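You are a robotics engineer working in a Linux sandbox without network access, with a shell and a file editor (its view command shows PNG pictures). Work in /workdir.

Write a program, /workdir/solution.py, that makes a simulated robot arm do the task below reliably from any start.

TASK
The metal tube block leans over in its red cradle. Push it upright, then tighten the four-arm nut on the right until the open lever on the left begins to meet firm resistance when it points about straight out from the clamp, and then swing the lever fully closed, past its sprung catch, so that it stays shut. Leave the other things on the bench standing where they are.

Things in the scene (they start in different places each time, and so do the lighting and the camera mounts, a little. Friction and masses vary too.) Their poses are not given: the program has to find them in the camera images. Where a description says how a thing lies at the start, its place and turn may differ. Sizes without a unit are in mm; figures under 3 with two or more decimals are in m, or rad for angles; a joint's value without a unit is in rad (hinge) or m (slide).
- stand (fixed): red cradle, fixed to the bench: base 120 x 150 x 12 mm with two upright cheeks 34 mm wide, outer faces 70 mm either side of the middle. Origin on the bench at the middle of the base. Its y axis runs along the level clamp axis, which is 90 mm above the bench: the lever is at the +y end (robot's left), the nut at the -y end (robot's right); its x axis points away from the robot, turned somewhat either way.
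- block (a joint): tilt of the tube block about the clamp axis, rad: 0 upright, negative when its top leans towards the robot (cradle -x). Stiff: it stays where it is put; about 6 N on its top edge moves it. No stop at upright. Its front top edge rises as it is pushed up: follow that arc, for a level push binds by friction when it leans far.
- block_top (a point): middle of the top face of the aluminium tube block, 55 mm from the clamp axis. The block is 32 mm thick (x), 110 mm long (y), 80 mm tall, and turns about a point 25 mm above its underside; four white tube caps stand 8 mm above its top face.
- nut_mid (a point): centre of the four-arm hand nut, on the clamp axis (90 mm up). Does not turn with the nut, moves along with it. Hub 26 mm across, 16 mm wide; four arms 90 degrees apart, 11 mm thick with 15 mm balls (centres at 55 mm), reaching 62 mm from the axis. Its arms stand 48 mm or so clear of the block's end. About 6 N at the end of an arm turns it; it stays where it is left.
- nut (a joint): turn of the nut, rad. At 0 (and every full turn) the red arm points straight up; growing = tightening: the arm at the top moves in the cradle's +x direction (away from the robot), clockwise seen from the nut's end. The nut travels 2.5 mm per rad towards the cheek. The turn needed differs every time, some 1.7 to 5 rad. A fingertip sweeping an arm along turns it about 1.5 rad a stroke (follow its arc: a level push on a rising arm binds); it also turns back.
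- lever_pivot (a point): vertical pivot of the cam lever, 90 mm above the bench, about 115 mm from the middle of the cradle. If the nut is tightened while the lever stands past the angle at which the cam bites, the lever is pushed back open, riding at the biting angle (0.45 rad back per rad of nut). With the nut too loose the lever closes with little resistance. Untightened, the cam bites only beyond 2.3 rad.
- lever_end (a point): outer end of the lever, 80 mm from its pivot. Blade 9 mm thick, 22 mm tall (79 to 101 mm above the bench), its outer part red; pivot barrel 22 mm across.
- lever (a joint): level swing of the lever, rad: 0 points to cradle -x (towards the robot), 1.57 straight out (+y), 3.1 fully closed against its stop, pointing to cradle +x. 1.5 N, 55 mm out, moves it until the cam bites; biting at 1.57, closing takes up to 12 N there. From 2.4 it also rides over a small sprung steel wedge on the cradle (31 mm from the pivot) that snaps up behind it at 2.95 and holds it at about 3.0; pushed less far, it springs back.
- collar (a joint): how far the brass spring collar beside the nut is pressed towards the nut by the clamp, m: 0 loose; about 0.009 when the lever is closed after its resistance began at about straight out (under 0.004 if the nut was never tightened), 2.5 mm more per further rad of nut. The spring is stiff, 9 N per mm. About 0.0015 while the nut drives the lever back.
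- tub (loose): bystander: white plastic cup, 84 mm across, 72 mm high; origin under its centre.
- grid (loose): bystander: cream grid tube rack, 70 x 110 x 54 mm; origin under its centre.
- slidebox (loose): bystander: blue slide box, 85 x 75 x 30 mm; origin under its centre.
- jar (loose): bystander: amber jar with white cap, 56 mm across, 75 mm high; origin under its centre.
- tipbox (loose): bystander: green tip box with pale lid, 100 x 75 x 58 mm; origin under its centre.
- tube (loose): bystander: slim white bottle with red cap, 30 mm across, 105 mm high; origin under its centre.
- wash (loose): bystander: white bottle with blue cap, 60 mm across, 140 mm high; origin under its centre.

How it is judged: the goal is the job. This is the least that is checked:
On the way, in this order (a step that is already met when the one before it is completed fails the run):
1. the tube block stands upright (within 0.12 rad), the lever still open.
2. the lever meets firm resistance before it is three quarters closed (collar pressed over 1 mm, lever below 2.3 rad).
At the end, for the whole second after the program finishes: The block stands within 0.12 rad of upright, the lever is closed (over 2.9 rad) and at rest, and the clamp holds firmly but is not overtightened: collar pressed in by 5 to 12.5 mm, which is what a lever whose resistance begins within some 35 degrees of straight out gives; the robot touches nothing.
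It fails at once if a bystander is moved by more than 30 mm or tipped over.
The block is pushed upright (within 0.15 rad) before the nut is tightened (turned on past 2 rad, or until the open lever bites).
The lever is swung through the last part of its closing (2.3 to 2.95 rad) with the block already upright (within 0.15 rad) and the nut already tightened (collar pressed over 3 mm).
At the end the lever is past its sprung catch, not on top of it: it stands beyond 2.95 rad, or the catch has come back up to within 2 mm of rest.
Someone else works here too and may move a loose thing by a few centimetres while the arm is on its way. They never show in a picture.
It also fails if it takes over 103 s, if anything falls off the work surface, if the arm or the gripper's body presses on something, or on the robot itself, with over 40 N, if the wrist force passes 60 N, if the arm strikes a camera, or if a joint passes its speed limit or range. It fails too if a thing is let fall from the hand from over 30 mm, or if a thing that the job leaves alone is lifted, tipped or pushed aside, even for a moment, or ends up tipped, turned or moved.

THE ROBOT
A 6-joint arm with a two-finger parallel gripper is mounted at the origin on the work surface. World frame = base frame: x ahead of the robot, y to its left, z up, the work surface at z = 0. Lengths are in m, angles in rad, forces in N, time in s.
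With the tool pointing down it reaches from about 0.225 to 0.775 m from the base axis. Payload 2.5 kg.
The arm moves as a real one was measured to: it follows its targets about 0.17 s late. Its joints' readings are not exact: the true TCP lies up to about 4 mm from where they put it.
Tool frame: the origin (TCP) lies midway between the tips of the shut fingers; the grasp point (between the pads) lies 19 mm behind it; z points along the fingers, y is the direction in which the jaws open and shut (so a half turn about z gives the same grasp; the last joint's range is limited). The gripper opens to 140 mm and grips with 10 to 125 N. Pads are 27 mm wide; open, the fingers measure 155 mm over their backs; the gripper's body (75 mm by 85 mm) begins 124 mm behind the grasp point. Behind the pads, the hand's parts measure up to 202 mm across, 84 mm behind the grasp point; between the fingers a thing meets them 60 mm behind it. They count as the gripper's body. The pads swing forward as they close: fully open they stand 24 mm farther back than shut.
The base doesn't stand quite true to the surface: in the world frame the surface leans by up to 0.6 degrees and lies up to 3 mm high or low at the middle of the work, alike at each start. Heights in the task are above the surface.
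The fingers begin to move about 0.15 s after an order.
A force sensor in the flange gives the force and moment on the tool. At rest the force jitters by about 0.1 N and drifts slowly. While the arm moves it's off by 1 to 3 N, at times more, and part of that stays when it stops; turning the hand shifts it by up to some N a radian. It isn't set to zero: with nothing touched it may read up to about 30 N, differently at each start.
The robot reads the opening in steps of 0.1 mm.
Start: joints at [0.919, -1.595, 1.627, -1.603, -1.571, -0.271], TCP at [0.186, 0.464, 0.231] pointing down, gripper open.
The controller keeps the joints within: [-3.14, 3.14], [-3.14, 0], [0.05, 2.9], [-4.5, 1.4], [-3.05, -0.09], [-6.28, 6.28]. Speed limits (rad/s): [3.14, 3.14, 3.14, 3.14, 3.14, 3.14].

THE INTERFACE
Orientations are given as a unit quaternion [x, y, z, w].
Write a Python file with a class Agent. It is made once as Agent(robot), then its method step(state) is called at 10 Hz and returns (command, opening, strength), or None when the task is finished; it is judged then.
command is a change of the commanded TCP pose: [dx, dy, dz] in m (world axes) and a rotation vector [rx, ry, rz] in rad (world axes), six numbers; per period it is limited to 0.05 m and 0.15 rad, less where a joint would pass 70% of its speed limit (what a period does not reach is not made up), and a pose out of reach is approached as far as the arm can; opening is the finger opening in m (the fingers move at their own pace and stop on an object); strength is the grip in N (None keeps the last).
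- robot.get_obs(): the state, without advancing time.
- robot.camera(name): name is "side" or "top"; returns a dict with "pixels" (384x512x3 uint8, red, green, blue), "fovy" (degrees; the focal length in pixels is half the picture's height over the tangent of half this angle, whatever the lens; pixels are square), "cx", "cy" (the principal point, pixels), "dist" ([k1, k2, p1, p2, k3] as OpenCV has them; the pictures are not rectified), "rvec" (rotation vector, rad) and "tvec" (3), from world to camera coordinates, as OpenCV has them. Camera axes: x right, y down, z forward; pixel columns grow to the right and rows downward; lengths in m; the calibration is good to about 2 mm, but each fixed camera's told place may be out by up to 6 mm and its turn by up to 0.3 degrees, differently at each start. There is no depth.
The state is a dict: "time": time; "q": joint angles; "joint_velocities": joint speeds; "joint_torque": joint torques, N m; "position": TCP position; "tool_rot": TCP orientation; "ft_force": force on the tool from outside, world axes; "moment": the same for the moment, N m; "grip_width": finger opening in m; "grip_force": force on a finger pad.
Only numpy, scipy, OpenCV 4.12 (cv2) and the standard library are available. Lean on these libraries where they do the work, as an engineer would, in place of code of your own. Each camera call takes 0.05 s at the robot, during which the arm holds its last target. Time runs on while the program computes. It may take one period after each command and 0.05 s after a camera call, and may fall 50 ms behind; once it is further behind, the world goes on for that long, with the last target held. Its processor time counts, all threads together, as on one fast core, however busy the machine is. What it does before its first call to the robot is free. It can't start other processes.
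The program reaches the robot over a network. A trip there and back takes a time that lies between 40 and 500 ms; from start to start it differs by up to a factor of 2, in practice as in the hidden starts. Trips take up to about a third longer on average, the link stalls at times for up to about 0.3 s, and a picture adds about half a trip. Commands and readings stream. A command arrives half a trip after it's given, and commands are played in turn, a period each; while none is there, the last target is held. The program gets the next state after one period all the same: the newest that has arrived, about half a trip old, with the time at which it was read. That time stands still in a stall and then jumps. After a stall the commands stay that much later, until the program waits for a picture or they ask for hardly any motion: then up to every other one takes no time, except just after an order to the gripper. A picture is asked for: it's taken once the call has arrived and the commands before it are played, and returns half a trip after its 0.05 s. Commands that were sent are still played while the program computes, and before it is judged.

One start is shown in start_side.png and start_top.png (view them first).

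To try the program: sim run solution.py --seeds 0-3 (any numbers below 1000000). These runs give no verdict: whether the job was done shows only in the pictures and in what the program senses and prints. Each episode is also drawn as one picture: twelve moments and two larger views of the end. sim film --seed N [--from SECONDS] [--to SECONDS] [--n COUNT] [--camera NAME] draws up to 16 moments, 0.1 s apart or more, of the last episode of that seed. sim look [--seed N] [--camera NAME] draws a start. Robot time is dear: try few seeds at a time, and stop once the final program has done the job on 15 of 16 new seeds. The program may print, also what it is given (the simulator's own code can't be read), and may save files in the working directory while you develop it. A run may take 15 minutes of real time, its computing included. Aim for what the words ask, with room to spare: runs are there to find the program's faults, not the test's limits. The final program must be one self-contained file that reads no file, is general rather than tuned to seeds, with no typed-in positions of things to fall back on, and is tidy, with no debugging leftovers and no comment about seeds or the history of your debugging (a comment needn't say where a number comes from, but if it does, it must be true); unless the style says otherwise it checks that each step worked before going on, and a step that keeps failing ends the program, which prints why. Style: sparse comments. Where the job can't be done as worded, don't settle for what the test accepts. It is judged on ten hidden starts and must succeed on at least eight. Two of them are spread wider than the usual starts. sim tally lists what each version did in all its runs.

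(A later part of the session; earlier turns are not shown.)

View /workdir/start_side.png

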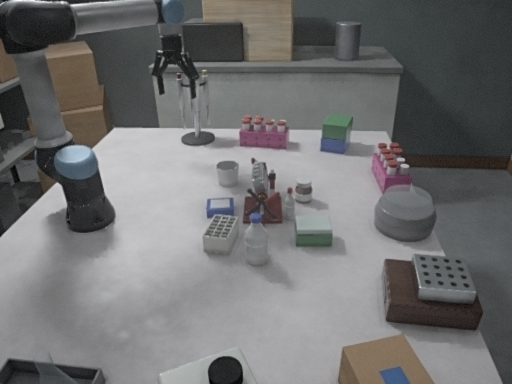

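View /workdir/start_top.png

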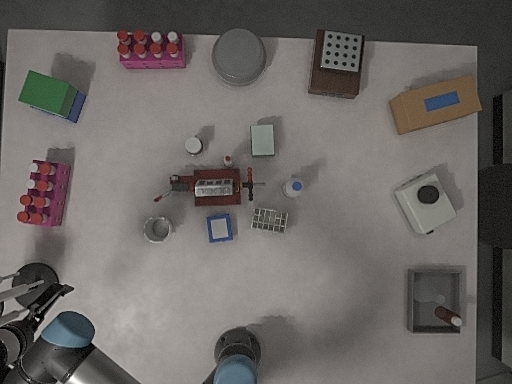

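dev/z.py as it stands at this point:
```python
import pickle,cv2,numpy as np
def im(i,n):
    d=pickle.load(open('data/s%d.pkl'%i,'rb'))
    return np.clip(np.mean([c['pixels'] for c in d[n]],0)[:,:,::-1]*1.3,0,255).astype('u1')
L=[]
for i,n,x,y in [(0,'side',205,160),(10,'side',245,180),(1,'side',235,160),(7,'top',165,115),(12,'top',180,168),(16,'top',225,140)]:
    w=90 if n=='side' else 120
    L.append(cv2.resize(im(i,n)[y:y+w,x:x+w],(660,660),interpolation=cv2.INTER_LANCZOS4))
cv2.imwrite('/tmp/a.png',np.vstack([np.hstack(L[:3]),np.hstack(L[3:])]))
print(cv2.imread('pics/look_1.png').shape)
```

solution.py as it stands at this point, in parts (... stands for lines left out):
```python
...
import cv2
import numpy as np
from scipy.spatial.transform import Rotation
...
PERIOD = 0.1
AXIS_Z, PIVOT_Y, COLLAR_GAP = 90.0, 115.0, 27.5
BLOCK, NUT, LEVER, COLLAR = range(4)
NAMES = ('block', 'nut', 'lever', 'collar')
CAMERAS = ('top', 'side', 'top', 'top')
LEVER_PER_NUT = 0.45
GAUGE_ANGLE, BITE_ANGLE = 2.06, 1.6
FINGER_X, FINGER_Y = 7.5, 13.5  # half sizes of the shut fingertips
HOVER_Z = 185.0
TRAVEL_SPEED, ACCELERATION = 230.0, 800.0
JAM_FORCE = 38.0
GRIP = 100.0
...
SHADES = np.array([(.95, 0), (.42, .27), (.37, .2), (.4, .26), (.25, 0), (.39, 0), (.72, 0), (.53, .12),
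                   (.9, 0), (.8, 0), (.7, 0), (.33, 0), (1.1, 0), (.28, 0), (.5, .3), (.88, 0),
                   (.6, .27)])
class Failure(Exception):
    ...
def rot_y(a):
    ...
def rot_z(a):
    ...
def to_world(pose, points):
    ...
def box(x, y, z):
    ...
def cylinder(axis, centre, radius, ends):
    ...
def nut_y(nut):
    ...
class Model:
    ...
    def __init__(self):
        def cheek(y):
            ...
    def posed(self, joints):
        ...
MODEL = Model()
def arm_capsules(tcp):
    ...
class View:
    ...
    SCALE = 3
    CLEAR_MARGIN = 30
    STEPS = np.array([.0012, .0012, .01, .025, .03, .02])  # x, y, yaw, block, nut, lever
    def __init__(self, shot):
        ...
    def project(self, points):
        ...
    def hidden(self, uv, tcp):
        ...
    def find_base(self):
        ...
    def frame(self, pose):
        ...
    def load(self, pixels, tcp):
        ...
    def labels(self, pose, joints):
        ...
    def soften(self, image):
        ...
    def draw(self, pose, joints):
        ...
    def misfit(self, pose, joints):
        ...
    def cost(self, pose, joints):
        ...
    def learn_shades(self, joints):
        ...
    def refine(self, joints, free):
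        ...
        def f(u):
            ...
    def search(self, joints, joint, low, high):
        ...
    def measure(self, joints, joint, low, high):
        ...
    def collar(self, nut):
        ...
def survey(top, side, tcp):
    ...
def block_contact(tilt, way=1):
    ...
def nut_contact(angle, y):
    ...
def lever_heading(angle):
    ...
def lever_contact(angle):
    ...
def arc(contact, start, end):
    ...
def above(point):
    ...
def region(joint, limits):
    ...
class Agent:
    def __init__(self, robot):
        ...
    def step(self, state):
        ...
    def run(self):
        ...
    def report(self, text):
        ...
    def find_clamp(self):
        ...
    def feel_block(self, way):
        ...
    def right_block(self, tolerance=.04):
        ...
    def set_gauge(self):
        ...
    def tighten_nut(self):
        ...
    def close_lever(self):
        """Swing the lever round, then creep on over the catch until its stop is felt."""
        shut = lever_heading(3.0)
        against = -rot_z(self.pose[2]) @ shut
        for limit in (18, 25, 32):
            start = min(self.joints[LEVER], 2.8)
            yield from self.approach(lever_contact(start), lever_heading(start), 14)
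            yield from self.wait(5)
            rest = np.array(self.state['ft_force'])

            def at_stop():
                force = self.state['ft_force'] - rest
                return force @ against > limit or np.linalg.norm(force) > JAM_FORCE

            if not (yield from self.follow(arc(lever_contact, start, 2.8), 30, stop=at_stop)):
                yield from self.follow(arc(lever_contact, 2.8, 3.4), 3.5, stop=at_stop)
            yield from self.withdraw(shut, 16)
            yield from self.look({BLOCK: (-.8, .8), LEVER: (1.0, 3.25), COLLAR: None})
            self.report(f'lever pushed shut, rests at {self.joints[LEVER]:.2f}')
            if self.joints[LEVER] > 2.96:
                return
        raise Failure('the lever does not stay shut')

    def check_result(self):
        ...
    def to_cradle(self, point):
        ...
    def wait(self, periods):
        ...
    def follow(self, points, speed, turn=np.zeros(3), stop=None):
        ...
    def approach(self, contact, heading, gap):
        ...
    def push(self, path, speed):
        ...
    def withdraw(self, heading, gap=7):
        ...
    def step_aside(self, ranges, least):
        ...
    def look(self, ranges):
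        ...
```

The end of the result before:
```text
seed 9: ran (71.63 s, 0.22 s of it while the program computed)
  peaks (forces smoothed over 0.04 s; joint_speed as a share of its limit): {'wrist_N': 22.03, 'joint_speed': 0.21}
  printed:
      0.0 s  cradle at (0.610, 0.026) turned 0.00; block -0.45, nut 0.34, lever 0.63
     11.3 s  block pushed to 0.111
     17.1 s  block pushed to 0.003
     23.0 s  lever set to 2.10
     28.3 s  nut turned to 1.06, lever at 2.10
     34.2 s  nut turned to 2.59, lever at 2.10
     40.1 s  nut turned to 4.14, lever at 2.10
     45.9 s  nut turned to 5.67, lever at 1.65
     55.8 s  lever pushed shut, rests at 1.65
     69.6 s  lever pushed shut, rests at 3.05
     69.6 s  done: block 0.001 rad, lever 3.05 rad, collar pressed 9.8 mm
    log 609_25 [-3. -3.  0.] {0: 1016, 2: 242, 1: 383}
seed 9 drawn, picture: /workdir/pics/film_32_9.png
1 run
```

```bash
cd /workdir; sed -i "s/lever pushed shut, rests at/lever pushed on and let go, rests at/" solution.py; sed -n '1,30p;255,520p' solution.py; awk 'length>120' solution.py
```

```bash
cd /workdir; sim run solution.py --seeds 100-103
```

```text
"""Push the tube block upright, set the nut with the lever as a gauge, and close the lever.

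All pushing is done with the shut fingers pointing down. The lever is first swung past straight
out; tightening the nut then drives it back, and it shows the angle at which the cam bites.
Cradle-frame lengths are in mm, world lengths in m.
"""
import cv2
import numpy as np
from scipy.spatial.transform import Rotation

cv2.setNumThreads(1)

PERIOD = 0.1
AXIS_Z, PIVOT_Y, COLLAR_GAP = 90.0, 115.0, 27.5
BLOCK, NUT, LEVER, COLLAR = range(4)
NAMES = ('block', 'nut', 'lever', 'collar')
CAMERAS = ('top', 'side', 'top', 'top')
LEVER_PER_NUT = 0.45
GAUGE_ANGLE, BITE_ANGLE = 2.06, 1.6
FINGER_X, FINGER_Y = 7.5, 13.5  # half sizes of the shut fingertips
HOVER_Z = 185.0
TRAVEL_SPEED, ACCELERATION = 230.0, 800.0
JAM_FORCE = 38.0
GRIP = 100.0

(BENCH, BASE, RED, BRACKET, DARK, HOUSING, STEEL, BRASS, BLOCK_TOP, BLOCK_SIDE, BLOCK_END,
 SLOT, CAP, ARM, RED_ARM, BLADE, RED_TIP) = range(17)
# Usual (brightness, redness) of each surface above, relative to the bench's brightness.
SHADES = np.array([(.95, 0), (.42, .27), (.37, .2), (.4, .26), (.25, 0), (.39, 0), (.72, 0), (.53, .12),
                   (.9, 0), (.8, 0), (.7, 0), (.33, 0), (1.1, 0), (.28, 0), (.5, .3), (.88, 0),
            v[free] += np.clip(1.3 * move, -3, 3) * self.STEPS[free]
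        self.pose = v[:3]
        return np.r_[v[3:], joints[COLLAR]]

    def search(self, joints, joint, low, high):
        """The joints with one of them set to its best value in a range, and how clearly that value wins."""
        trials = np.tile(joints, (int((high - low) / self.STEPS[3 + joint] / 2) + 1, 1))
        trials[:, joint] = np.linspace(low, high, len(trials))
        costs = np.array([self.cost(self.pose, t) for t in trials])
        return trials[costs.argmin()], np.median(costs) - costs.min()

    def measure(self, joints, joint, low, high):
        self.shades = SHADES.copy()
        joints, margin = self.search(joints, joint, low, high)
        for _ in range(2):
            self.learn_shades(joints)
            joints = self.refine(joints, [3 + joint])
        return joints[joint], margin

    def collar(self, nut):
        """How far the collar is pressed in, from the bright yellow ring that it makes on the axis."""
        ys = np.arange(-90, -72, .25)
        strip = np.dstack(np.meshgrid(np.arange(-6, 7.0), ys, [AXIS_Z + 12]))
        uv = self.project(to_world(self.pose, strip)).astype(np.float32)
        _, green, blue = cv2.remap(self.pixels.astype(np.float32), uv, None, cv2.INTER_CUBIC).mean(1).T
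        brass = 2 * green - blue
        weight = np.maximum(brass - (brass.max() + brass.min()) / 2, 0)
        return nut_y(nut) + COLLAR_GAP - np.average(ys, weights=weight + 1e-9)


def survey(top, side, tcp):
    """Fit the clamp in each camera, and return its joints and its pose between the two."""
    top.frame(top.find_base())
    top.load(top.pixels, tcp)
    joints = top.refine(np.array([-.4, .8, .8, 0]), [0, 1, 2])
    for joint, low, high in ((BLOCK, -1.2, .5), (LEVER, -.1, 2.2), (NUT, -.8, 2.4)):
        joints, margin = top.search(joints, joint, low, high)
        if joint != NUT and margin < View.CLEAR_MARGIN:
            raise Failure(f'the {NAMES[joint]} cannot be made out in the top picture')
    for _ in range(2):
        top.learn_shades(joints)
        joints = top.refine(joints, [0, 1, 2, 3, 4, 5])

    side.frame(top.pose)
    side.load(side.pixels, tcp)
    shifts = box(np.arange(-.02, .021, .004), np.arange(-.028, .029, .007), (0,))
    side.pose = min(top.pose + shifts, key=lambda pose: side.cost(pose, joints))
    joints, _ = side.search(joints, NUT, -.8, 2.4)
    for _ in range(2):
        side.learn_shades(joints)
        joints = side.refine(joints, [0, 1, 4])

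    # The side camera's slanting view makes it the worse judge of y.
    return joints, top.pose + (side.pose - top.pose) * (.5, .2, 0)


# On the block and the nut the fingertip rises faster than the part, so that friction lifts and does not bind.
def block_contact(tilt, way=1):
    """Fingertip place that holds the block's top edge at this tilt, pushing towards +x or, with way -1, -x."""
    tilt *= way
    return (rot_y(tilt) @ (-16, 0, 55) + (-FINGER_X, 0, AXIS_Z - 11 + 22 * tilt)) * (way, 1, 1)


def nut_contact(angle, y):
    """Fingertip place behind a nut arm at this angle from upright: on its ball while it rises, then on its shaft."""
    s, c = np.sin(angle), np.cos(angle)
    radius = min(39 + 11 * angle, 45)
    height = 55 * c - 55 + radius if angle < 0 else radius * c + 5.5 * s
    return np.array([min(55 * s - 7.5, radius * s - 5.5 * c) - FINGER_X, y, AXIS_Z + height])


def lever_heading(angle):
    return np.array([np.sin(angle), np.cos(angle), 0])


def lever_contact(angle):
    """Fingertip place against the back of the lever's blade at this angle."""
    ahead = lever_heading(angle)
    standoff = 4.5 + np.abs(ahead) @ (FINGER_X, FINGER_Y, 0)
    return (-63 * np.cos(angle), PIVOT_Y + 63 * np.sin(angle), 87) - standoff * ahead


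def arc(contact, start, end):
    return [contact(a) for a in np.linspace(start, end, 25)]


def above(point):
    return np.array([point[0], point[1], HOVER_Z])


def region(joint, limits):
    """Points that must be in sight to measure a joint within these limits."""
    if joint == LEVER:
        return [(-r * np.cos(a), PIVOT_Y + r * np.sin(a), 100) for r in (50, 90) for a in np.linspace(*limits, 8)]
    return {BLOCK: box((-45, 0, 45), (-55, 0, 55), (140,)),
            NUT: box((-60, 0, 60), (-105,), (90, 150)),
            COLLAR: box((-25, 25), (-110, -65), (100,))}[joint]


class Agent:
    def __init__(self, robot):
        self.robot = robot
        self.offset = np.zeros(3)  # where the arm finds the cradle, relative to where the cameras put it
        self.script = self.run()

    def step(self, state):
        self.state = state
        command = next(self.script, None)
        return None if command is None else (command, 0.0, GRIP)

    def run(self):
        self.target = np.array(self.state['position'])
        try:
            yield from self.find_clamp()
            yield from self.right_block()
            yield from self.set_gauge()
            yield from self.tighten_nut()
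            yield from self.look({BLOCK: (-.8, .8)})
            yield from self.right_block(tolerance=.07)
            yield from self.close_lever()
            self.check_result()
        except Failure as failure:
            print(f'stopped: {failure}')
        yield from self.wait(3)

    def report(self, text):
        print(f"{self.state['time']:5.1f} s  {text}")

    def find_clamp(self):
        for tries_left in (2, 1, 0):
            yield from self.wait(1)
            self.views = {name: View(self.robot.camera(name)) for name in ('top', 'side')}
            try:
                self.joints, self.pose = survey(self.views['top'], self.views['side'], self.target)
                break
            except Failure:
                if not tries_left:
                    raise
        self.report('cradle at ({:.3f}, {:.3f}) turned {:.2f}; block {:.2f}, nut {:.2f}, lever {:.2f}'
                    .format(*self.pose, *self.joints))
        jaws_along_x = Rotation.from_matrix(rot_z(self.pose[2]) @ [[0, 1, 0], [1, 0, 0], [0, 0, -1]])
        turn = (jaws_along_x * Rotation.from_quat(self.state['tool_rot']).inv()).as_rotvec()
        yield from self.follow([above(block_contact(self.joints[BLOCK]) - (22, 0, 0))], TRAVEL_SPEED, turn=turn)

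    def feel_block(self, way):
        """Creep up to the block; where it is first felt gives the arm's offset along x."""
        contact = block_contact(self.joints[BLOCK], way)
        ahead = np.array([way, 0, 0])
        yield from self.approach(contact, ahead, 22)
        yield from self.wait(4)
        rest = np.array(self.state['ft_force'])
        against = -rot_z(self.pose[2]) @ ahead
        if (yield from self.follow([contact + 16 * ahead], 8,
                                   stop=lambda: (self.state['ft_force'] - rest) @ against > 4)):
            self.offset[0] += self.to_cradle(self.state['position'])[0] - contact[0]
        yield from self.follow([contact - 4 * ahead - (0, 0, 4)], 60)
        yield from self.wait(5)

    def right_block(self, tolerance=.04):
        pushes = 0
        while abs(tilt := self.joints[BLOCK]) > tolerance:
            if pushes == 4:
                raise Failure(f'the block still leans by {tilt:.2f} rad after {pushes} pushes')
            way = -np.sign(tilt)
            path = arc(lambda a: block_contact(a, way), tilt, 0)
            if abs(tilt) > .15:
                yield from self.feel_block(way)
            else:
                yield from self.approach(path[0], (way, 0, .4), 16)
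            jammed = yield from self.push(path, 18)
            yield from self.withdraw((way, 0, 0))
            yield from self.look({BLOCK: (-1.0, .8)})
            if not jammed:
                self.offset[0] += np.clip((path[-1] - block_contact(self.joints[BLOCK], way))[0], -12, 12)
            pushes += 1
            self.report(f'block pushed to {self.joints[BLOCK]:.3f}')

    def set_gauge(self):
        """Swing the loose lever past straight out; where it ends up gives the arm's offset along y."""
        for _ in range(3):
            start = self.joints[LEVER]
            yield from self.approach(lever_contact(start), lever_heading(start), 18)
            yield from self.push(arc(lever_contact, start, GAUGE_ANGLE), 60)
            yield from self.withdraw(lever_heading(GAUGE_ANGLE))
            yield from self.look({LEVER: (start - .3, 2.8)})
            angle = self.joints[LEVER]
            self.report(f'lever set to {angle:.2f}')
            ahead = lever_heading(GAUGE_ANGLE)
            short = (lever_contact(GAUGE_ANGLE) - lever_contact(angle)) @ ahead
            self.offset[1] += np.clip(.6 * short / ahead[1], -6, 6)
            if angle > GAUGE_ANGLE - .09:
                return
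        raise Failure('the lever does not swing past straight out')

    def tighten_nut(self):
        gauge = self.joints[LEVER]
        strokes = 0
        while (lever := self.joints[LEVER]) > BITE_ANGLE + .15:
            if strokes == 9:
                raise Failure(f'the cam does not bite near straight out after {strokes} strokes of the nut')
            # Until the lever has moved, a stroke is as long as is safe should the cam bite at once.
            riding = lever < gauge - .06
            turn = (lever - BITE_ANGLE + (0 if riding else .2)) / LEVER_PER_NUT
            nut = self.joints[NUT]
            start = (nut + .7) % (np.pi / 2) - .7
            end = min(start + turn, max(1.1, start + .4))
            path = arc(lambda a: nut_contact(a, nut_y(nut + a - start)), start, end)
            yield from self.approach(path[0], (1, 0, max(0, -start)), 13)
            yield from self.push(path, 40)
            yield from self.withdraw((1, 0, 0))
            yield from self.look({NUT: (nut - .3, nut + end - start + .6), LEVER: (.8, 2.7)})
            strokes += 1
            self.report(f'nut turned to {self.joints[NUT]:.2f}, lever at {self.joints[LEVER]:.2f}')
        if lever < BITE_ANGLE - .5:
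            raise Failure(f'the nut is too tight: the cam bites at {lever:.2f} rad')

    def close_lever(self):
        """Swing the lever round, then creep on over the catch until its stop is felt."""
        shut = lever_heading(3.0)
        against = -rot_z(self.pose[2]) @ shut
        for limit in (18, 25, 32):
            start = min(self.joints[LEVER], 2.8)
            yield from self.approach(lever_contact(start), lever_heading(start), 14)
            yield from self.wait(5)
            rest = np.array(self.state['ft_force'])

            def at_stop():
                force = self.state['ft_force'] - rest
                return force @ against > limit or np.linalg.norm(force) > JAM_FORCE

            if not (yield from self.follow(arc(lever_contact, start, 2.8), 30, stop=at_stop)):
                yield from self.follow(arc(lever_contact, 2.8, 3.4), 3.5, stop=at_stop)
            yield from self.withdraw(shut, 16)
            yield from self.look({BLOCK: (-.8, .8), LEVER: (1.0, 3.25), COLLAR: None})
            self.report(f'lever pushed on and let go, rests at {self.joints[LEVER]:.2f}')
            if self.joints[LEVER] > 2.96:
                return
        raise Failure('the lever does not stay shut')

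    def check_result(self):
        block, _, lever, collar = self.joints
        result = f'block {block:.3f} rad, lever {lever:.2f} rad, collar pressed {collar:.1f} mm'
        if abs(block) > .1 or not 5 < collar < 12.5:
            raise Failure(f'the lever is shut but the clamp does not look right: {result}')
        self.report(f'done: {result}')

    def to_cradle(self, point):
        return (point - to_world(self.pose, (0, 0, 0))) @ rot_z(self.pose[2]) * 1000 - self.offset

    def wait(self, periods):
        for _ in range(periods):
            yield np.zeros(6)

    def follow(self, points, speed, turn=np.zeros(3), stop=None):
        """Move the fingertip along a cradle-frame path; True if `stop` cut it short."""
        path = np.vstack([self.target, to_world(self.pose, np.add(points, self.offset))])
        along = np.r_[0, np.cumsum(np.linalg.norm(np.diff(path, axis=0), axis=1))] * 1000
        if along[-1] < .1:
            return False
        strides = np.zeros(0)
        while strides.sum() < along[-1]:
            k = np.arange(1, len(strides) + 2)
            strides = np.minimum(np.minimum(k, k[::-1]) * ACCELERATION * PERIOD, speed) * PERIOD
        shares = strides / strides.sum()
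        for share, s in zip(shares, np.cumsum(shares) * along[-1]):
            if stop and stop():
```

```text
seed 100: ran (59.43 s, 0.31 s of it while the program computed)
  peaks (forces smoothed over 0.04 s; joint_speed as a share of its limit): {'wrist_N': 23.91, 'joint_speed': 0.23}
  printed:
      0.0 s  cradle at (0.521, 0.014) turned -0.07; block -0.50, nut 1.24, lever 0.55
     12.7 s  block pushed to -0.053
     17.3 s  block pushed to -0.000
     23.8 s  lever set to 2.16
     30.1 s  nut turned to 2.71, lever at 2.16
     36.0 s  nut turned to 4.27, lever at 1.88
     40.7 s  nut turned to 4.84, lever at 1.62
     57.3 s  lever pushed on and let go, rests at 3.04
     57.3 s  done: block -0.001 rad, lever 3.04 rad, collar pressed 9.7 mm
seed 101: ran (59.71 s, 0.59 s of it while the program computed)
  peaks (forces smoothed over 0.04 s; joint_speed as a share of its limit): {'wrist_N': 21.77, 'joint_speed': 0.18}
  printed:
      0.1 s  cradle at (0.583, -0.094) turned -0.36; block -0.37, nut 0.88, lever 1.06
     12.6 s  block pushed to -0.030
     18.7 s  lever set to 2.09
     25.6 s  nut turned to 2.41, lever at 2.10
     29.2 s  nut turned to 2.82, lever at 2.10
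     34.7 s  nut turned to 4.22, lever at 2.06
     40.4 s  nut turned to 5.67, lever at 1.43
     57.8 s  lever pushed on and let go, rests at 3.06
     57.8 s  done: block -0.029 rad, lever 3.06 rad, collar pressed 11.3 mm
seed 102: ran (57.88 s, 0.33 s of it while the program computed)
  peaks (forces smoothed over 0.04 s; joint_speed as a share of its limit): {'wrist_N': 21.25, 'joint_speed': 0.23}
  printed:
      0.1 s  cradle at (0.452, -0.015) turned -0.17; block -0.50, nut 0.63, lever 0.99
     12.2 s  block pushed to -0.016
     18.0 s  lever set to 2.05
     23.0 s  nut turned to 1.12, lever at 2.06
     28.6 s  nut turned to 2.60, lever at 2.06
     34.3 s  nut turned to 4.09, lever at 1.75
     38.6 s  nut turned to 4.40, lever at 1.60
     55.9 s  lever pushed on and let go, rests at 3.02
     55.9 s  done: block -0.014 rad, lever 3.02 rad, collar pressed 10.4 mm
seed 103: ran (61.07 s, 0.42 s of it while the program computed)
  peaks (forces smoothed over 0.04 s; joint_speed as a share of its limit): {'wrist_N': 21.11, 'joint_speed': 0.24}
  printed:
      0.1 s  cradle at (0.468, -0.140) turned -0.20; block -0.44, nut 0.42, lever 0.89
     13.8 s  block pushed to -0.039
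     19.9 s  lever set to 2.02
     25.3 s  nut turned to 1.08, lever at 2.02
     30.9 s  nut turned to 2.46, lever at 2.03
     36.6 s  nut turned to 3.84, lever at 1.85
     40.1 s  nut turned to 4.21, lever at 1.66
     59.1 s  lever pushed on and let go, rests at 3.04
     59.1 s  done: block -0.031 rad, lever 3.04 rad, collar pressed 8.5 mm
seed 100 drawn, picture: /workdir/pics/film_36_100.png
seed 101 drawn, picture: /workdir/pics/film_36_101.png
seed 102 drawn, picture: /workdir/pics/film_36_102.png
seed 103 drawn, picture: /workdir/pics/film_36_103.png
4 run
```

```bash
cd /workdir; python3 - <<'E'
s=open('solution.py').read()
def rep(a,b):
    global s
    assert s.count(a)==1,a
    s=s.replace(a,b)
rep("2.06, 1.6\n","2.06, 1.64\n")
rep("gauge - .06","gauge - .025")
rep("(0 if riding else .2)","(0 if riding else .17)")
rep("BITE_ANGLE + .15:","BITE_ANGLE + .11:")
rep("strokes == 9","strokes == 10")
rep("[0] - contact[0]\n","[0] - contact[0] + way * ARM_GIVE\n")
rep("HOVER_Z = 185.0\n","ARM_GIVE = 1.2  # how far the fingertip lags its target while pushing the block\nHOVER_Z = 185.0\n")
open('solution.py','w').write(s)
E
sim run solution.py --seeds 200-203 | grep -v drawn; sim run solution.py --seeds 204-207| grep -v drawn; sim tally
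```

```text
seed 200: ran (52.66 s, 0.32 s of it while the program computed)
  peaks (forces smoothed over 0.04 s; joint_speed as a share of its limit): {'wrist_N': 20.95, 'joint_speed': 0.28}
  printed:
      0.1 s  cradle at (0.481, 0.149) turned 0.24; block -0.32, nut 1.08, lever 0.77
     11.4 s  block pushed to 0.002
     17.3 s  lever set to 2.07
     23.8 s  nut turned to 2.48, lever at 2.07
     29.3 s  nut turned to 3.86, lever at 1.85
     32.9 s  nut turned to 4.33, lever at 1.64
     50.7 s  lever pushed on and let go, rests at 3.03
     50.7 s  done: block -0.001 rad, lever 3.03 rad, collar pressed 9.6 mm
seed 201: ran (60.15 s, 0.28 s of it while the program computed)
  peaks (forces smoothed over 0.04 s; joint_speed as a share of its limit): {'wrist_N': 25.33, 'joint_speed': 0.22}
  printed:
      0.0 s  cradle at (0.637, -0.018) turned 0.11; block -0.39, nut 0.70, lever 0.93
     12.5 s  block pushed to -0.011
     18.4 s  lever set to 2.09
     23.5 s  nut turned to 1.11, lever at 2.09
     29.2 s  nut turned to 2.47, lever at 2.09
     35.0 s  nut turned to 3.84, lever at 1.78
     38.5 s  nut turned to 4.18, lever at 1.62
     58.2 s  lever pushed on and let go, rests at 3.02
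     58.2 s  done: block -0.010 rad, lever 3.02 rad, collar pressed 9.1 mm
seed 202: ran (60.1 s, 0.57 s of it while the program computed)
  peaks (forces smoothed over 0.04 s; joint_speed as a share of its limit): {'wrist_N': 20.97, 'joint_speed': 0.22}
  printed:
      0.1 s  cradle at (0.446, -0.133) turned -0.44; block -0.24, nut 0.93, lever 0.92
     11.8 s  block pushed to 0.010
     17.9 s  lever set to 2.06
     24.5 s  nut turned to 2.20, lever at 2.06
     28.2 s  nut turned to 2.66, lever at 2.06
     33.6 s  nut turned to 3.97, lever at 2.06
     37.2 s  nut turned to 4.36, lever at 1.87
     41.5 s  nut turned to 4.80, lever at 1.67
     58.1 s  lever pushed on and let go, rests at 3.05
     58.1 s  done: block 0.000 rad, lever 3.05 rad, collar pressed 8.7 mm
seed 203: ran (66.19 s, 0.3 s of it while the program computed)
  peaks (forces smoothed over 0.04 s; joint_speed as a share of its limit): {'wrist_N': 22.8, 'joint_speed': 0.26}
  printed:
      0.0 s  cradle at (0.451, 0.025) turned -0.03; block -0.33, nut 0.74, lever 0.69
     11.9 s  block pushed to 0.013
     18.3 s  lever set to 2.00
     23.3 s  nut turned to 1.18, lever at 2.01
     28.5 s  nut turned to 2.36, lever at 2.01
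     32.1 s  nut turned to 2.80, lever at 2.01
     37.4 s  nut turned to 4.00, lever at 2.01
     41.1 s  nut turned to 4.44, lever at 2.00
     46.3 s  nut turned to 5.62, lever at 1.48
     64.2 s  lever pushed on and let go, rests at 3.05
     64.2 s  done: block 0.012 rad, lever 3.05 rad, collar pressed 10.2 mm
4 run
seed 204: ran (55.06 s, 0.26 s of it while the program computed)
  peaks (forces smoothed over 0.04 s; joint_speed as a share of its limit): {'wrist_N': 21.19, 'joint_speed': 0.21}
  printed:
      0.1 s  cradle at (0.570, 0.124) turned -0.01; block -0.20, nut 0.99, lever 0.90
     10.3 s  block pushed to -0.012
     16.1 s  lever set to 2.09
     22.2 s  nut turned to 2.35, lever at 2.09
     25.7 s  nut turned to 2.78, lever at 2.09
     31.0 s  nut turned to 4.17, lever at 1.97
     35.8 s  nut turned to 4.83, lever at 1.67
     53.1 s  lever pushed on and let go, rests at 3.02
     53.1 s  done: block 0.001 rad, lever 3.02 rad, collar pressed 9.5 mm
seed 205: ran (62.08 s, 0.34 s of it while the program computed)
  peaks (forces smoothed over 0.04 s; joint_speed as a share of its limit): {'wrist_N': 24.96, 'joint_speed': 0.24}
  printed:
      0.0 s  cradle at (0.467, -0.157) turned -0.16; block -0.29, nut 1.05, lever 0.78
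     12.5 s  block pushed to 0.015
     18.8 s  lever set to 2.05
     25.3 s  nut turned to 2.25, lever at 2.05
     29.1 s  nut turned to 2.61, lever at 2.05
     34.5 s  nut turned to 3.82, lever at 2.05
     38.4 s  nut turned to 4.19, lever at 2.02
     43.3 s  nut turned to 4.93, lever at 1.69
     60.1 s  lever pushed on and let go, rests at 3.06
     60.1 s  done: block 0.015 rad, lever 3.06 rad, collar pressed 9.4 mm
seed 206: ran (63.31 s, 0.37 s of it while the program computed)
  peaks (forces smoothed over 0.04 s; joint_speed as a share of its limit): {'wrist_N': 19.64, 'joint_speed': 0.2}
  printed:
      0.1 s  cradle at (0.624, -0.016) turned -0.31; block -0.39, nut 0.54, lever 0.68
     12.4 s  block pushed to -0.011
     18.9 s  lever set to 2.08
     23.9 s  nut turned to 1.11, lever at 2.08
     29.4 s  nut turned to 2.46, lever at 2.07
     35.1 s  nut turned to 3.77, lever at 2.07
     38.7 s  nut turned to 4.25, lever at 2.01
     43.5 s  nut turned to 5.05, lever at 1.66
     61.4 s  lever pushed on and let go, rests at 3.04
     61.4 s  done: block -0.014 rad, lever 3.04 rad, collar pressed 8.7 mm
seed 207: ran (61.13 s, 0.25 s of it while the program computed)
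  peaks (forces smoothed over 0.04 s; joint_speed as a share of its limit): {'wrist_N': 21.86, 'joint_speed': 0.27}
  printed:
      0.0 s  cradle at (0.447, 0.106) turned 0.16; block -0.25, nut 1.06, lever 0.70
     11.9 s  block pushed to 0.024
     18.3 s  lever set to 2.04
     24.5 s  nut turned to 2.27, lever at 2.04
     28.2 s  nut turned to 2.68, lever at 2.04
     33.8 s  nut turned to 3.90, lever at 1.95
     37.5 s  nut turned to 4.34, lever at 1.78
     41.6 s  nut turned to 4.59, lever at 1.66
     59.0 s  lever pushed on and let go, rests at 3.04
     59.0 s  done: block 0.025 rad, lever 3.04 rad, collar pressed 9.5 mm
4 run
version 1, dev/cap.py: 24 runs, on seeds 0-23; peak wrist force 0 N, highest fall 0 mm, largest shift of a thing to be left alone 0 mm
version 2, dev/logged.py: 1 runs, on seeds 0; peak wrist force 39 N, highest fall 0 mm, largest shift of a thing to be left alone 0 mm
version 3, dev/logged.py: 4 runs, on seeds 1-4; peak wrist force 25 N, highest fall 0 mm, largest shift of a thing to be left alone 0 mm
version 4, dev/fault.py: 1 runs, on seeds 9; peak wrist force 65 N, highest fall 0 mm, largest shift of a thing to be left alone 0 mm
version 5, dev/logged.py: 1 runs, on seeds 14; peak wrist force 23 N, highest fall 0 mm, largest shift of a thing to be left alone 0 mm
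version 6, dev/fault.py: 1 runs, on seeds 9; peak wrist force 22 N, highest fall 0 mm, largest shift of a thing to be left alone 0 mm
version 7, solution.py: 4 runs, on seeds 100-103; peak wrist force 24 N, highest fall 0 mm, largest shift of a thing to be left alone 0 mm
version 8, solution.py as it stands: 8 runs, on seeds 200-207; peak wrist force 25 N, highest fall 0 mm, largest shift of a thing to be left alone 0 mm
```

```bash
cd /workdir; sim run solution.py --seeds 208-211 | grep -v "nut turned"; sim run solution.py --seeds 212-215 | grep -v "nut turned"; sim tally | tail -1; python3 - <<'E'
import cv2,glob,numpy as np
T=[]
for s in range(200,216):
    im=cv2.imread(sorted(glob.glob('/workdir/pics/film_*_%d.png'%s))[-1])
    a=im[675+110:675+340,130:450];b=im[675+150:675+330,600+200:600+450]
    t=np.hstack([cv2.resize(a,(500,360),interpolation=cv2.INTER_CUBIC),cv2.resize(b,(500,360),interpolation=cv2.INTER_CUBIC)])
    cv2.putText(t,str(s),(5,25),0,.9,(0,255,255),2);T.append(t)
for k in (0,1): cv2.imwrite('/tmp/e%d.png'%k,np.vstack([np.hstack(T[i:i+2]) for i in range(8*k,8*k+8,2)]))
E
```

View /tmp/e0.png

View /tmp/e1.png

```text
seed 208: ran (60.06 s, 0.33 s of it while the program computed)
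  peaks (forces smoothed over 0.04 s; joint_speed as a share of its limit): {'wrist_N': 23.17, 'joint_speed': 0.25}
  printed:
      0.0 s  cradle at (0.592, -0.052) turned 0.23; block -0.33, nut 1.01, lever 0.59
     12.6 s  block pushed to -0.002
     19.2 s  lever set to 2.13
     58.0 s  lever pushed on and let go, rests at 3.06
     58.0 s  done: block -0.001 rad, lever 3.06 rad, collar pressed 9.7 mm
seed 209: ran (56.24 s, 0.31 s of it while the program computed)
  peaks (forces smoothed over 0.04 s; joint_speed as a share of its limit): {'wrist_N': 21.51, 'joint_speed': 0.23}
  printed:
      0.1 s  cradle at (0.525, 0.130) turned 0.02; block -0.41, nut 1.10, lever 0.92
     11.5 s  block pushed to 0.021
     17.4 s  lever set to 2.09
     54.4 s  lever pushed on and let go, rests at 3.03
     54.4 s  done: block 0.018 rad, lever 3.03 rad, collar pressed 9.4 mm
seed 210: ran (59.92 s, 0.45 s of it while the program computed)
  peaks (forces smoothed over 0.04 s; joint_speed as a share of its limit): {'wrist_N': 21.8, 'joint_speed': 0.21}
  printed:
      0.0 s  cradle at (0.499, -0.069) turned -0.28; block -0.46, nut 0.84, lever 1.01
     13.0 s  block pushed to 0.015
     19.0 s  lever set to 2.13
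     57.9 s  lever pushed on and let go, rests at 3.05
     57.9 s  done: block 0.017 rad, lever 3.05 rad, collar pressed 10.7 mm
seed 211: ran (63.05 s, 0.28 s of it while the program computed)
  peaks (forces smoothed over 0.04 s; joint_speed as a share of its limit): {'wrist_N': 20.35, 'joint_speed': 0.28}
  printed:
      0.0 s  cradle at (0.506, 0.075) turned 0.25; block -0.26, nut 0.77, lever 0.89
     12.2 s  block pushed to 0.016
     18.1 s  lever set to 2.08
     61.1 s  lever pushed on and let go, rests at 3.07
     61.1 s  done: block 0.010 rad, lever 3.07 rad, collar pressed 9.6 mm
seed 208 drawn, picture: /workdir/pics/film_48_208.png
seed 209 drawn, picture: /workdir/pics/film_48_209.png
seed 210 drawn, picture: /workdir/pics/film_48_210.png
seed 211 drawn, picture: /workdir/pics/film_48_211.png
4 run
seed 212: ran (56.04 s, 0.35 s of it while the program computed)
  peaks (forces smoothed over 0.04 s; joint_speed as a share of its limit): {'wrist_N': 24.63, 'joint_speed': 0.24}
  printed:
      0.1 s  cradle at (0.616, -0.090) turned 0.23; block -0.46, nut 0.71, lever 0.72
     13.2 s  block pushed to -0.013
     19.5 s  lever set to 2.14
     54.1 s  lever pushed on and let go, rests at 3.00
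     54.1 s  done: block -0.012 rad, lever 3.00 rad, collar pressed 9.0 mm
seed 213: ran (58.88 s, 0.33 s of it while the program computed)
  peaks (forces smoothed over 0.04 s; joint_speed as a share of its limit): {'wrist_N': 24.04, 'joint_speed': 0.27}
  printed:
      0.0 s  cradle at (0.509, 0.112) turned 0.25; block -0.36, nut 1.17, lever 0.74
     12.3 s  block pushed to 0.029
     18.7 s  lever set to 2.02
     56.9 s  lever pushed on and let go, rests at 3.04
     56.9 s  done: block 0.030 rad, lever 3.04 rad, collar pressed 10.4 mm
seed 214: ran (58.88 s, 0.38 s of it while the program computed)
  peaks (forces smoothed over 0.04 s; joint_speed as a share of its limit): {'wrist_N': 21.97, 'joint_speed': 0.26}
  printed:
      0.1 s  cradle at (0.581, -0.003) turned 0.31; block -0.25, nut 0.35, lever 0.79
     12.3 s  block pushed to -0.001
     18.6 s  lever set to 2.07
     57.0 s  lever pushed on and let go, rests at 3.03
     57.0 s  done: block -0.001 rad, lever 3.03 rad, collar pressed 9.6 mm
seed 215: ran (56.63 s, 0.36 s of it while the program computed)
  peaks (forces smoothed over 0.04 s; joint_speed as a share of its limit): {'wrist_N': 23.66, 'joint_speed': 0.24}
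  printed:
      0.1 s  cradle at (0.526, -0.197) turned -0.09; block -0.45, nut 1.18, lever 0.61
     13.5 s  block pushed to -0.003
     20.5 s  lever set to 2.09
     54.7 s  lever pushed on and let go, rests at 3.03
     54.7 s  done: block -0.005 rad, lever 3.03 rad, collar pressed 8.1 mm
seed 212 drawn, picture: /workdir/pics/film_52_212.png
seed 213 drawn, picture: /workdir/pics/film_52_213.png
seed 214 drawn, picture: /workdir/pics/film_52_214.png
seed 215 drawn, picture: /workdir/pics/film_52_215.png
4 run
version 8, solution.py as it stands: 16 runs, on seeds 200-215; peak wrist force 25 N, highest fall 0 mm, largest shift of a thing to be left alone 0 mm
```

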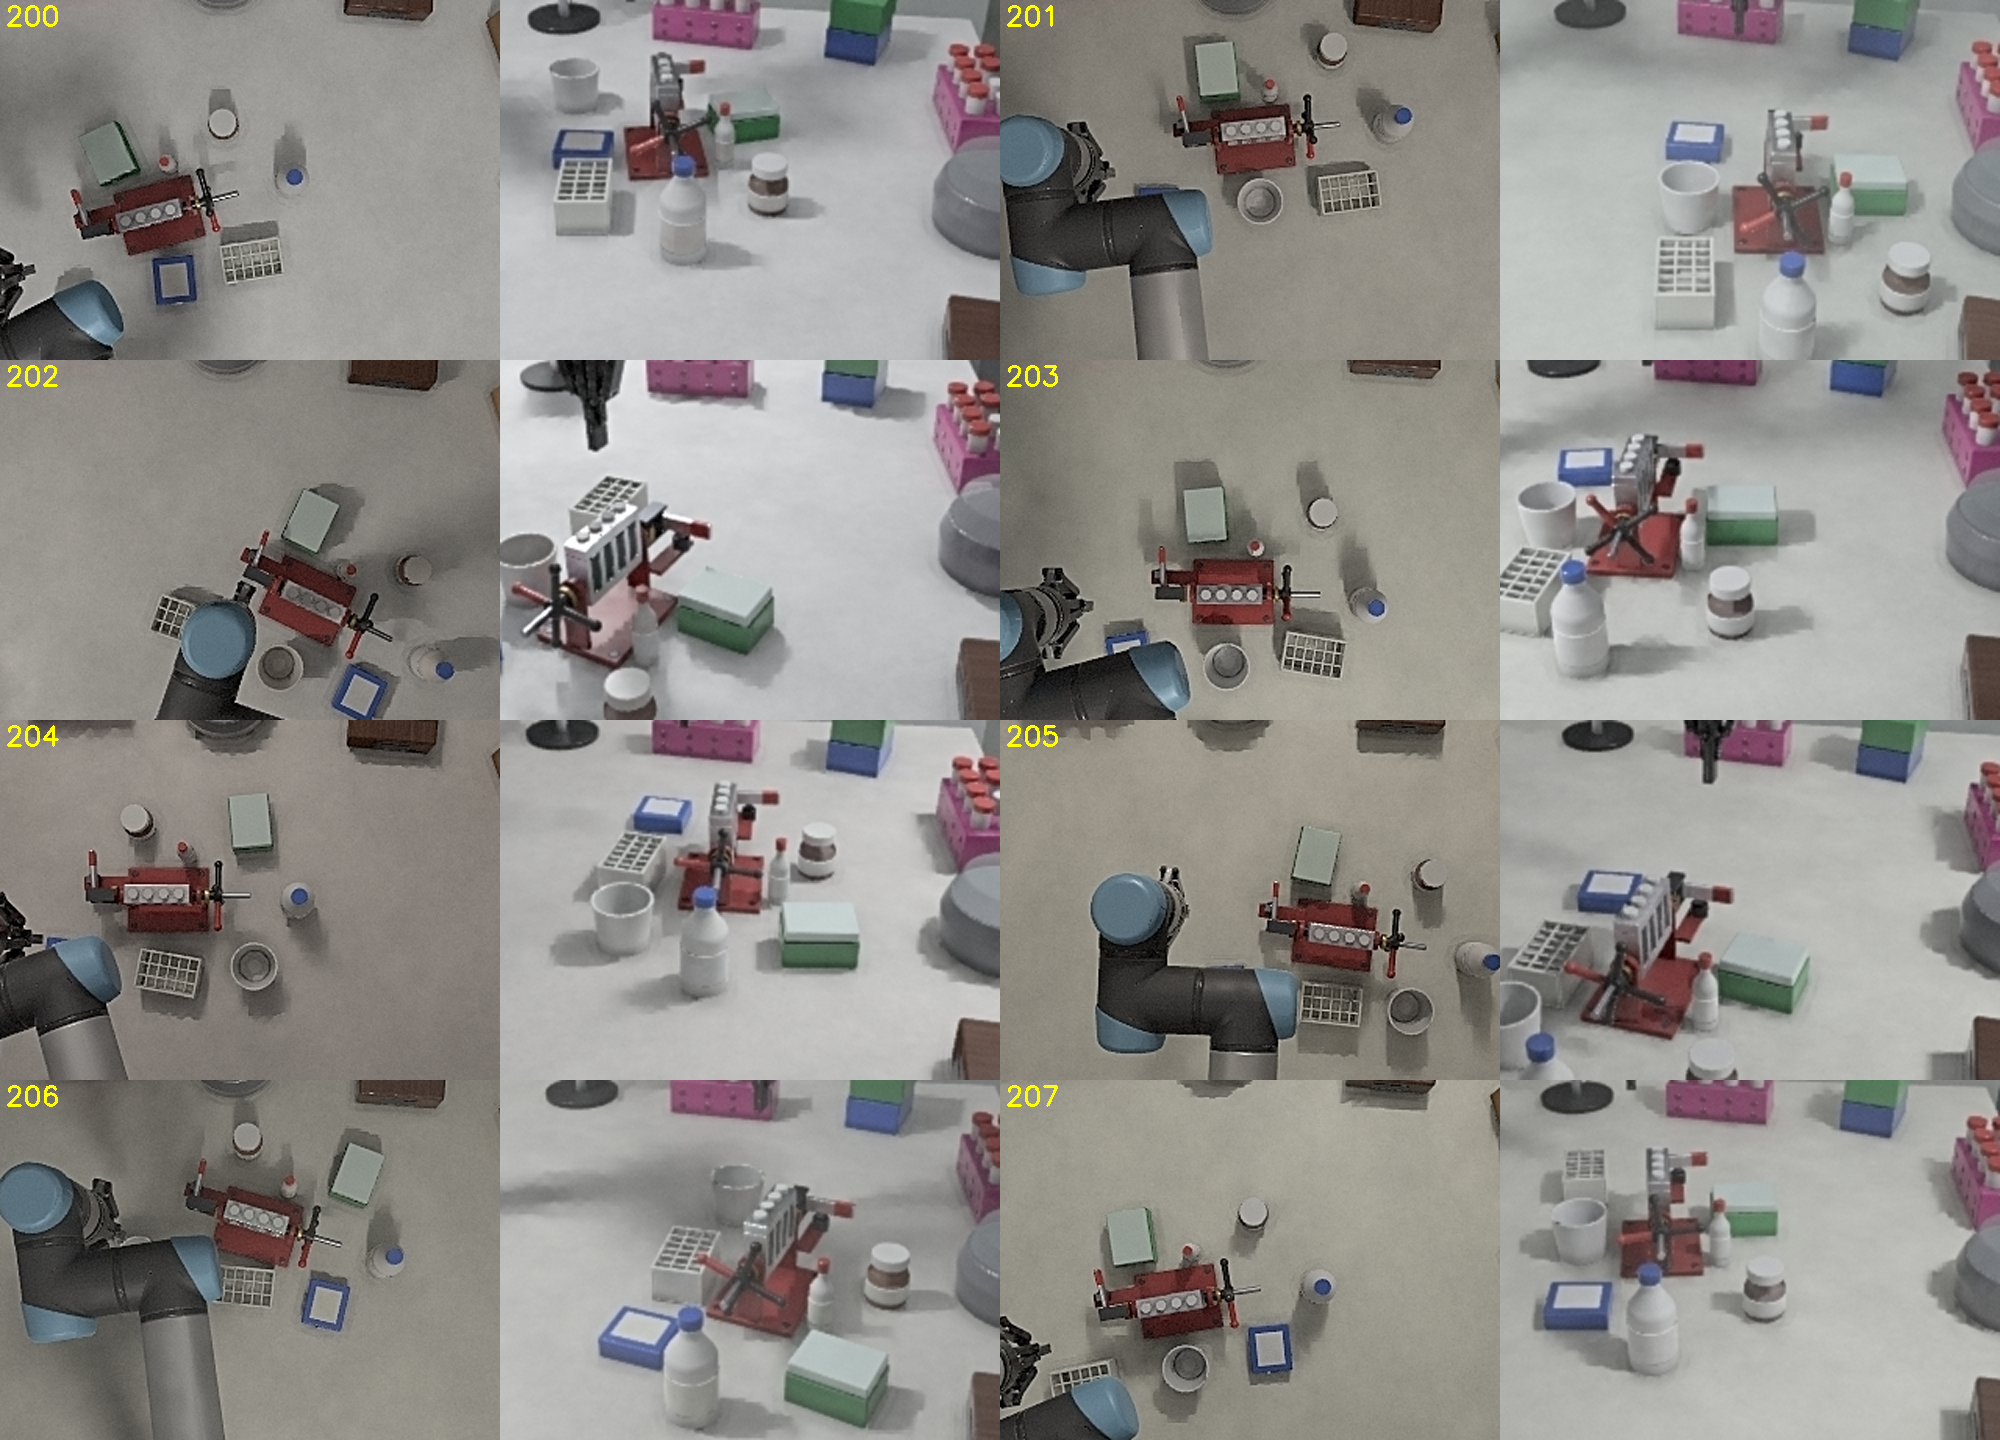

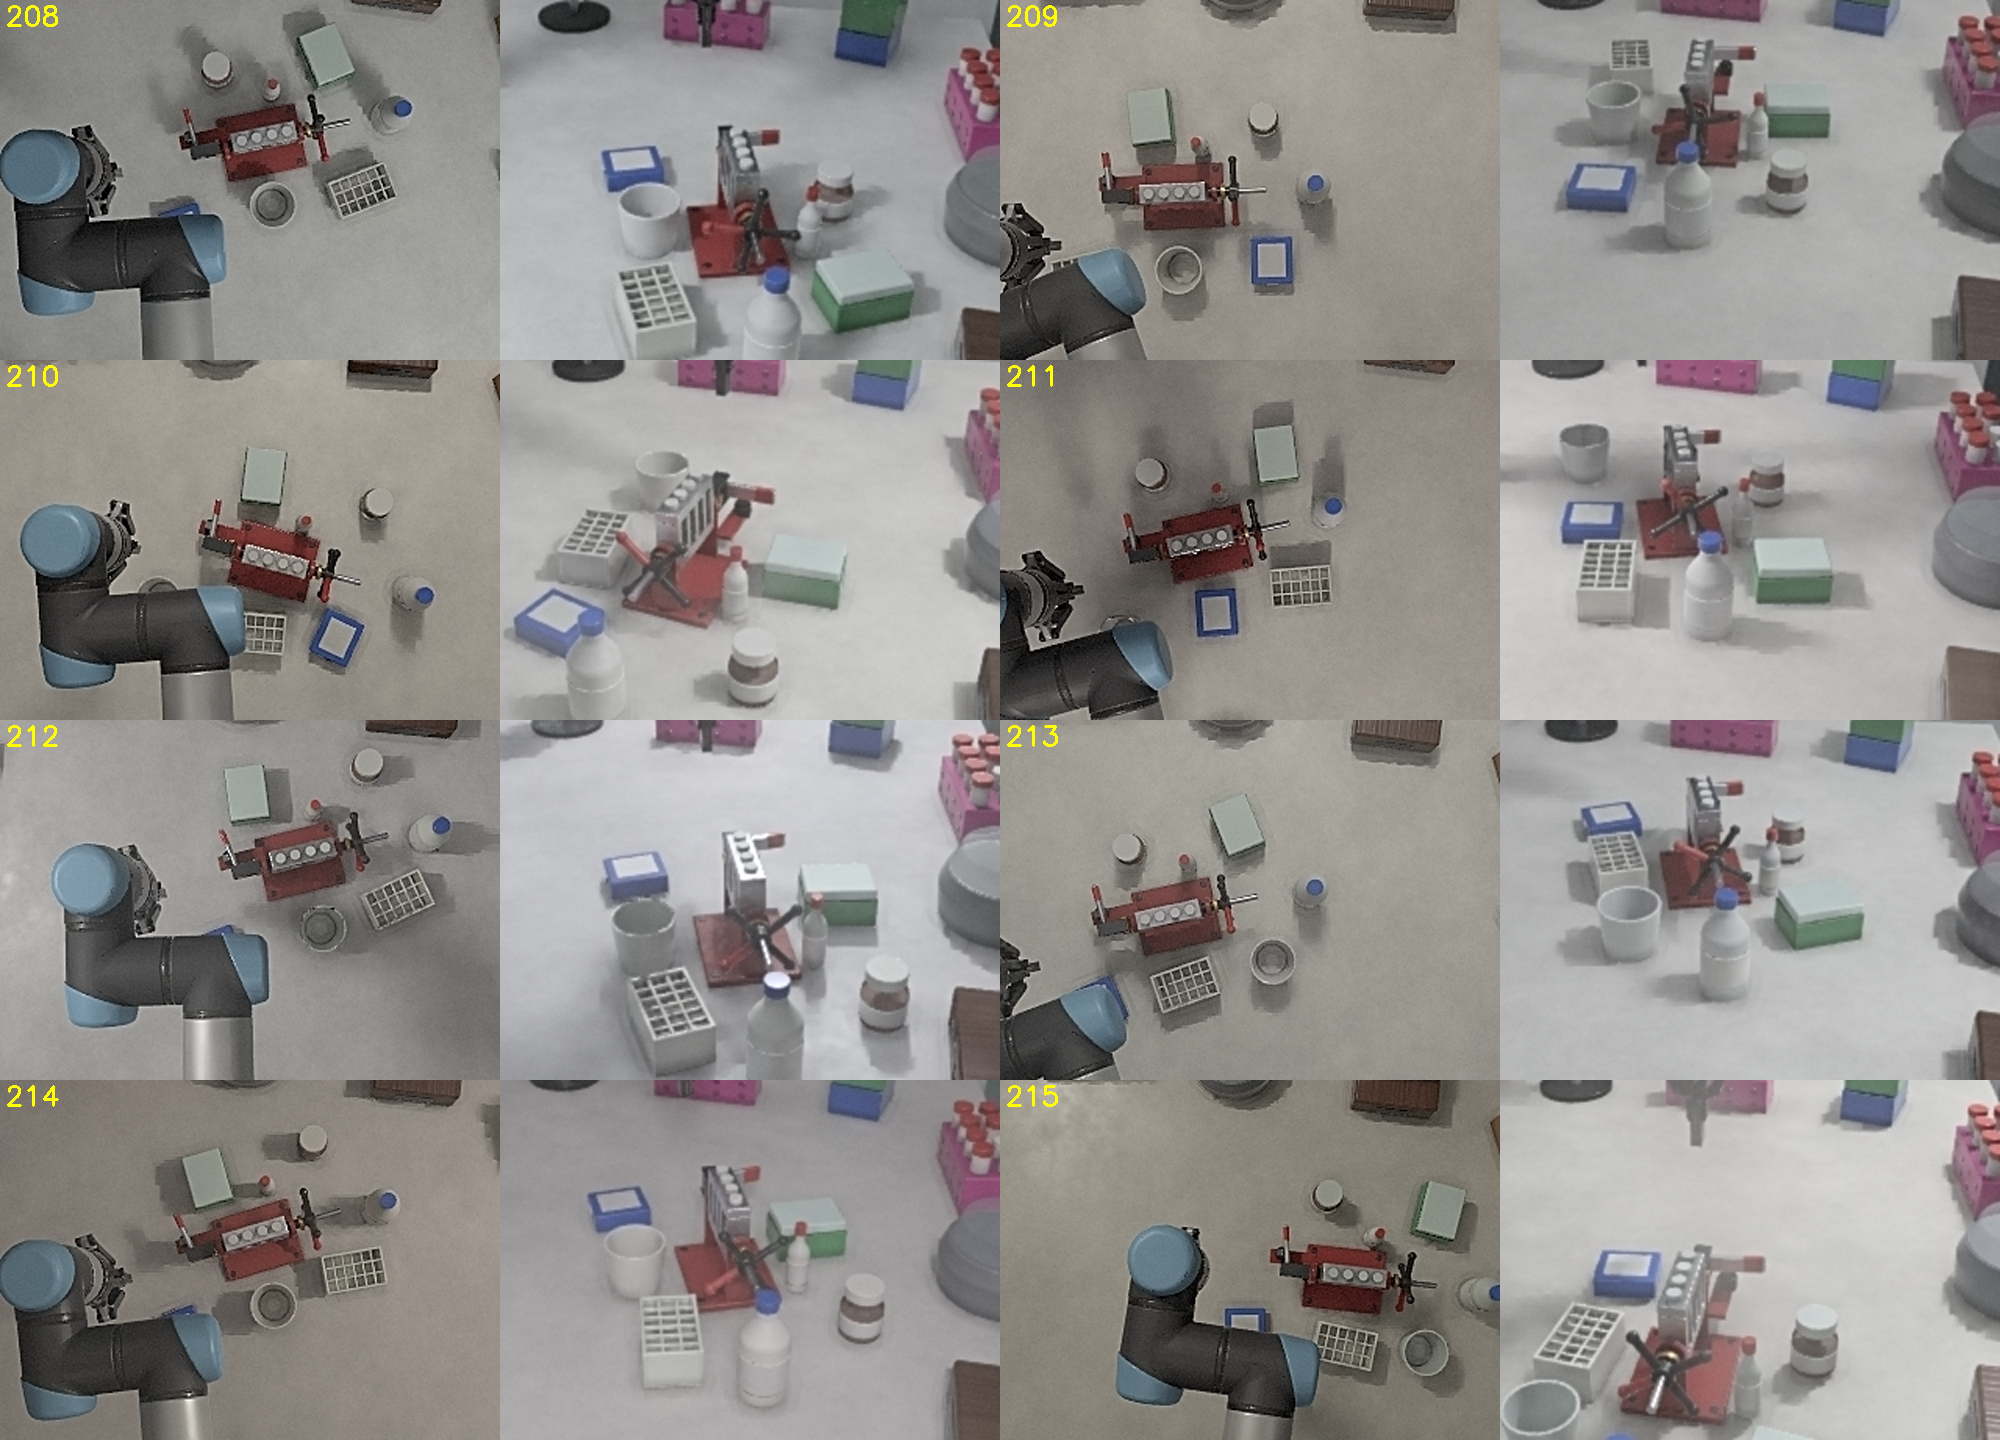

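```bash
cd /workdir; cat > dev/park.py <<'E'
import sys,pickle,itertools,numpy as np;sys.path.insert(0,'.')
from solution import *
d=pickle.load(open('data/s3.pkl','rb'));V={n:View(d[n][0]) for n in('top','side')}
g=np.dstack(np.meshgrid(np.arange(0,.5,.002),np.arange(.4,.9,.002),[0.01],indexing='ij'));uv=V['top'].project(g)
im=d['top'][0]['pixels'];cv2.imwrite('/tmp/a.png',cv2.remap(im,uv.astype('f4'),None,1)[::-1,::-1,::-1].repeat(3,0).repeat(3,1))
out=[];bad=0
for x,y,yaw in itertools.product((.42,.55,.67),(-.24,0,.24),(-.7,0,.7)):
    for at,r in ((block_contact(0),{BLOCK:0}),(lever_contact(2.06),{LEVER:(.2,2.8)}),(nut_contact(1,-100),{NUT:0,LEVER:(.8,2.7)}),(nut_contact(1,-100),{BLOCK:0}),(lever_contact(3.),{BLOCK:0,LEVER:(1,3.25),COLLAR:0})):
        a=Agent(None);a.pose=np.array([x,y,yaw]);a.views=V
        for v in V.values():v.pose=a.pose
        a.target=to_world(a.pose,above(at))
        try: list(a.step_aside(r,0));out.append([*a.target[:2],x,y,yaw])
        except Failure: bad+=1;print('none',x,y,yaw,r)
o=np.array(out);print(bad,len(o),o[np.argsort(-o[:,1])[:6]].round(2),o[:,:2].min(0))
E
python3 dev/park.py; rm -rf __pycache__; sim tally | tail -1
```

View /tmp/a.png

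```text
0 135 [[0.51 0.5  0.55 0.24 0.  ]
 [0.59 0.5  0.67 0.24 0.  ]
 [0.58 0.5  0.67 0.24 0.  ]
 [0.55 0.48 0.67 0.24 0.7 ]
 [0.37 0.48 0.42 0.24 0.  ]
 [0.48 0.48 0.55 0.24 0.  ]] [ 0.23675853 -0.36      ]
version 8, solution.py as it stands: 16 runs, on seeds 200-215; peak wrist force 25 N, highest fall 0 mm, largest shift of a thing to be left alone 0 mm
```

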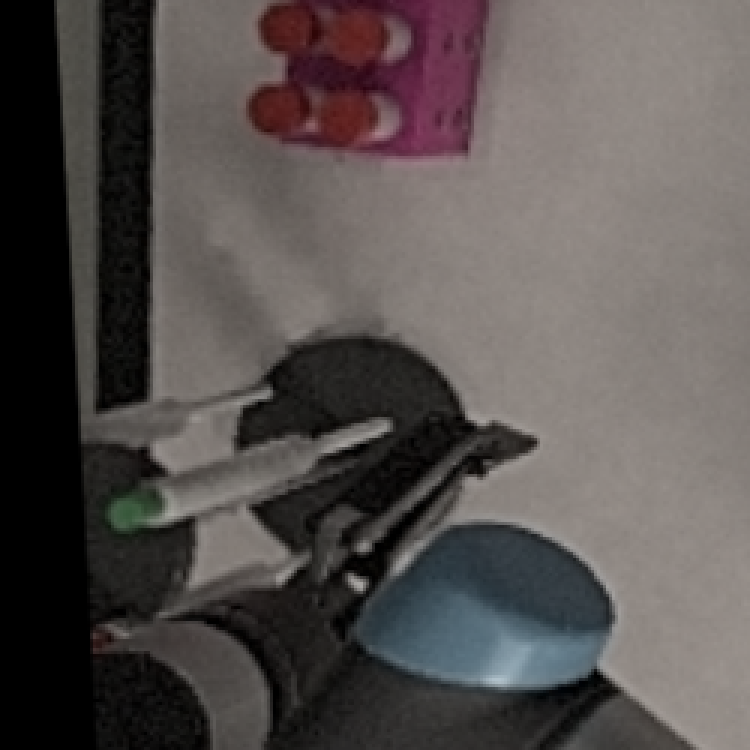

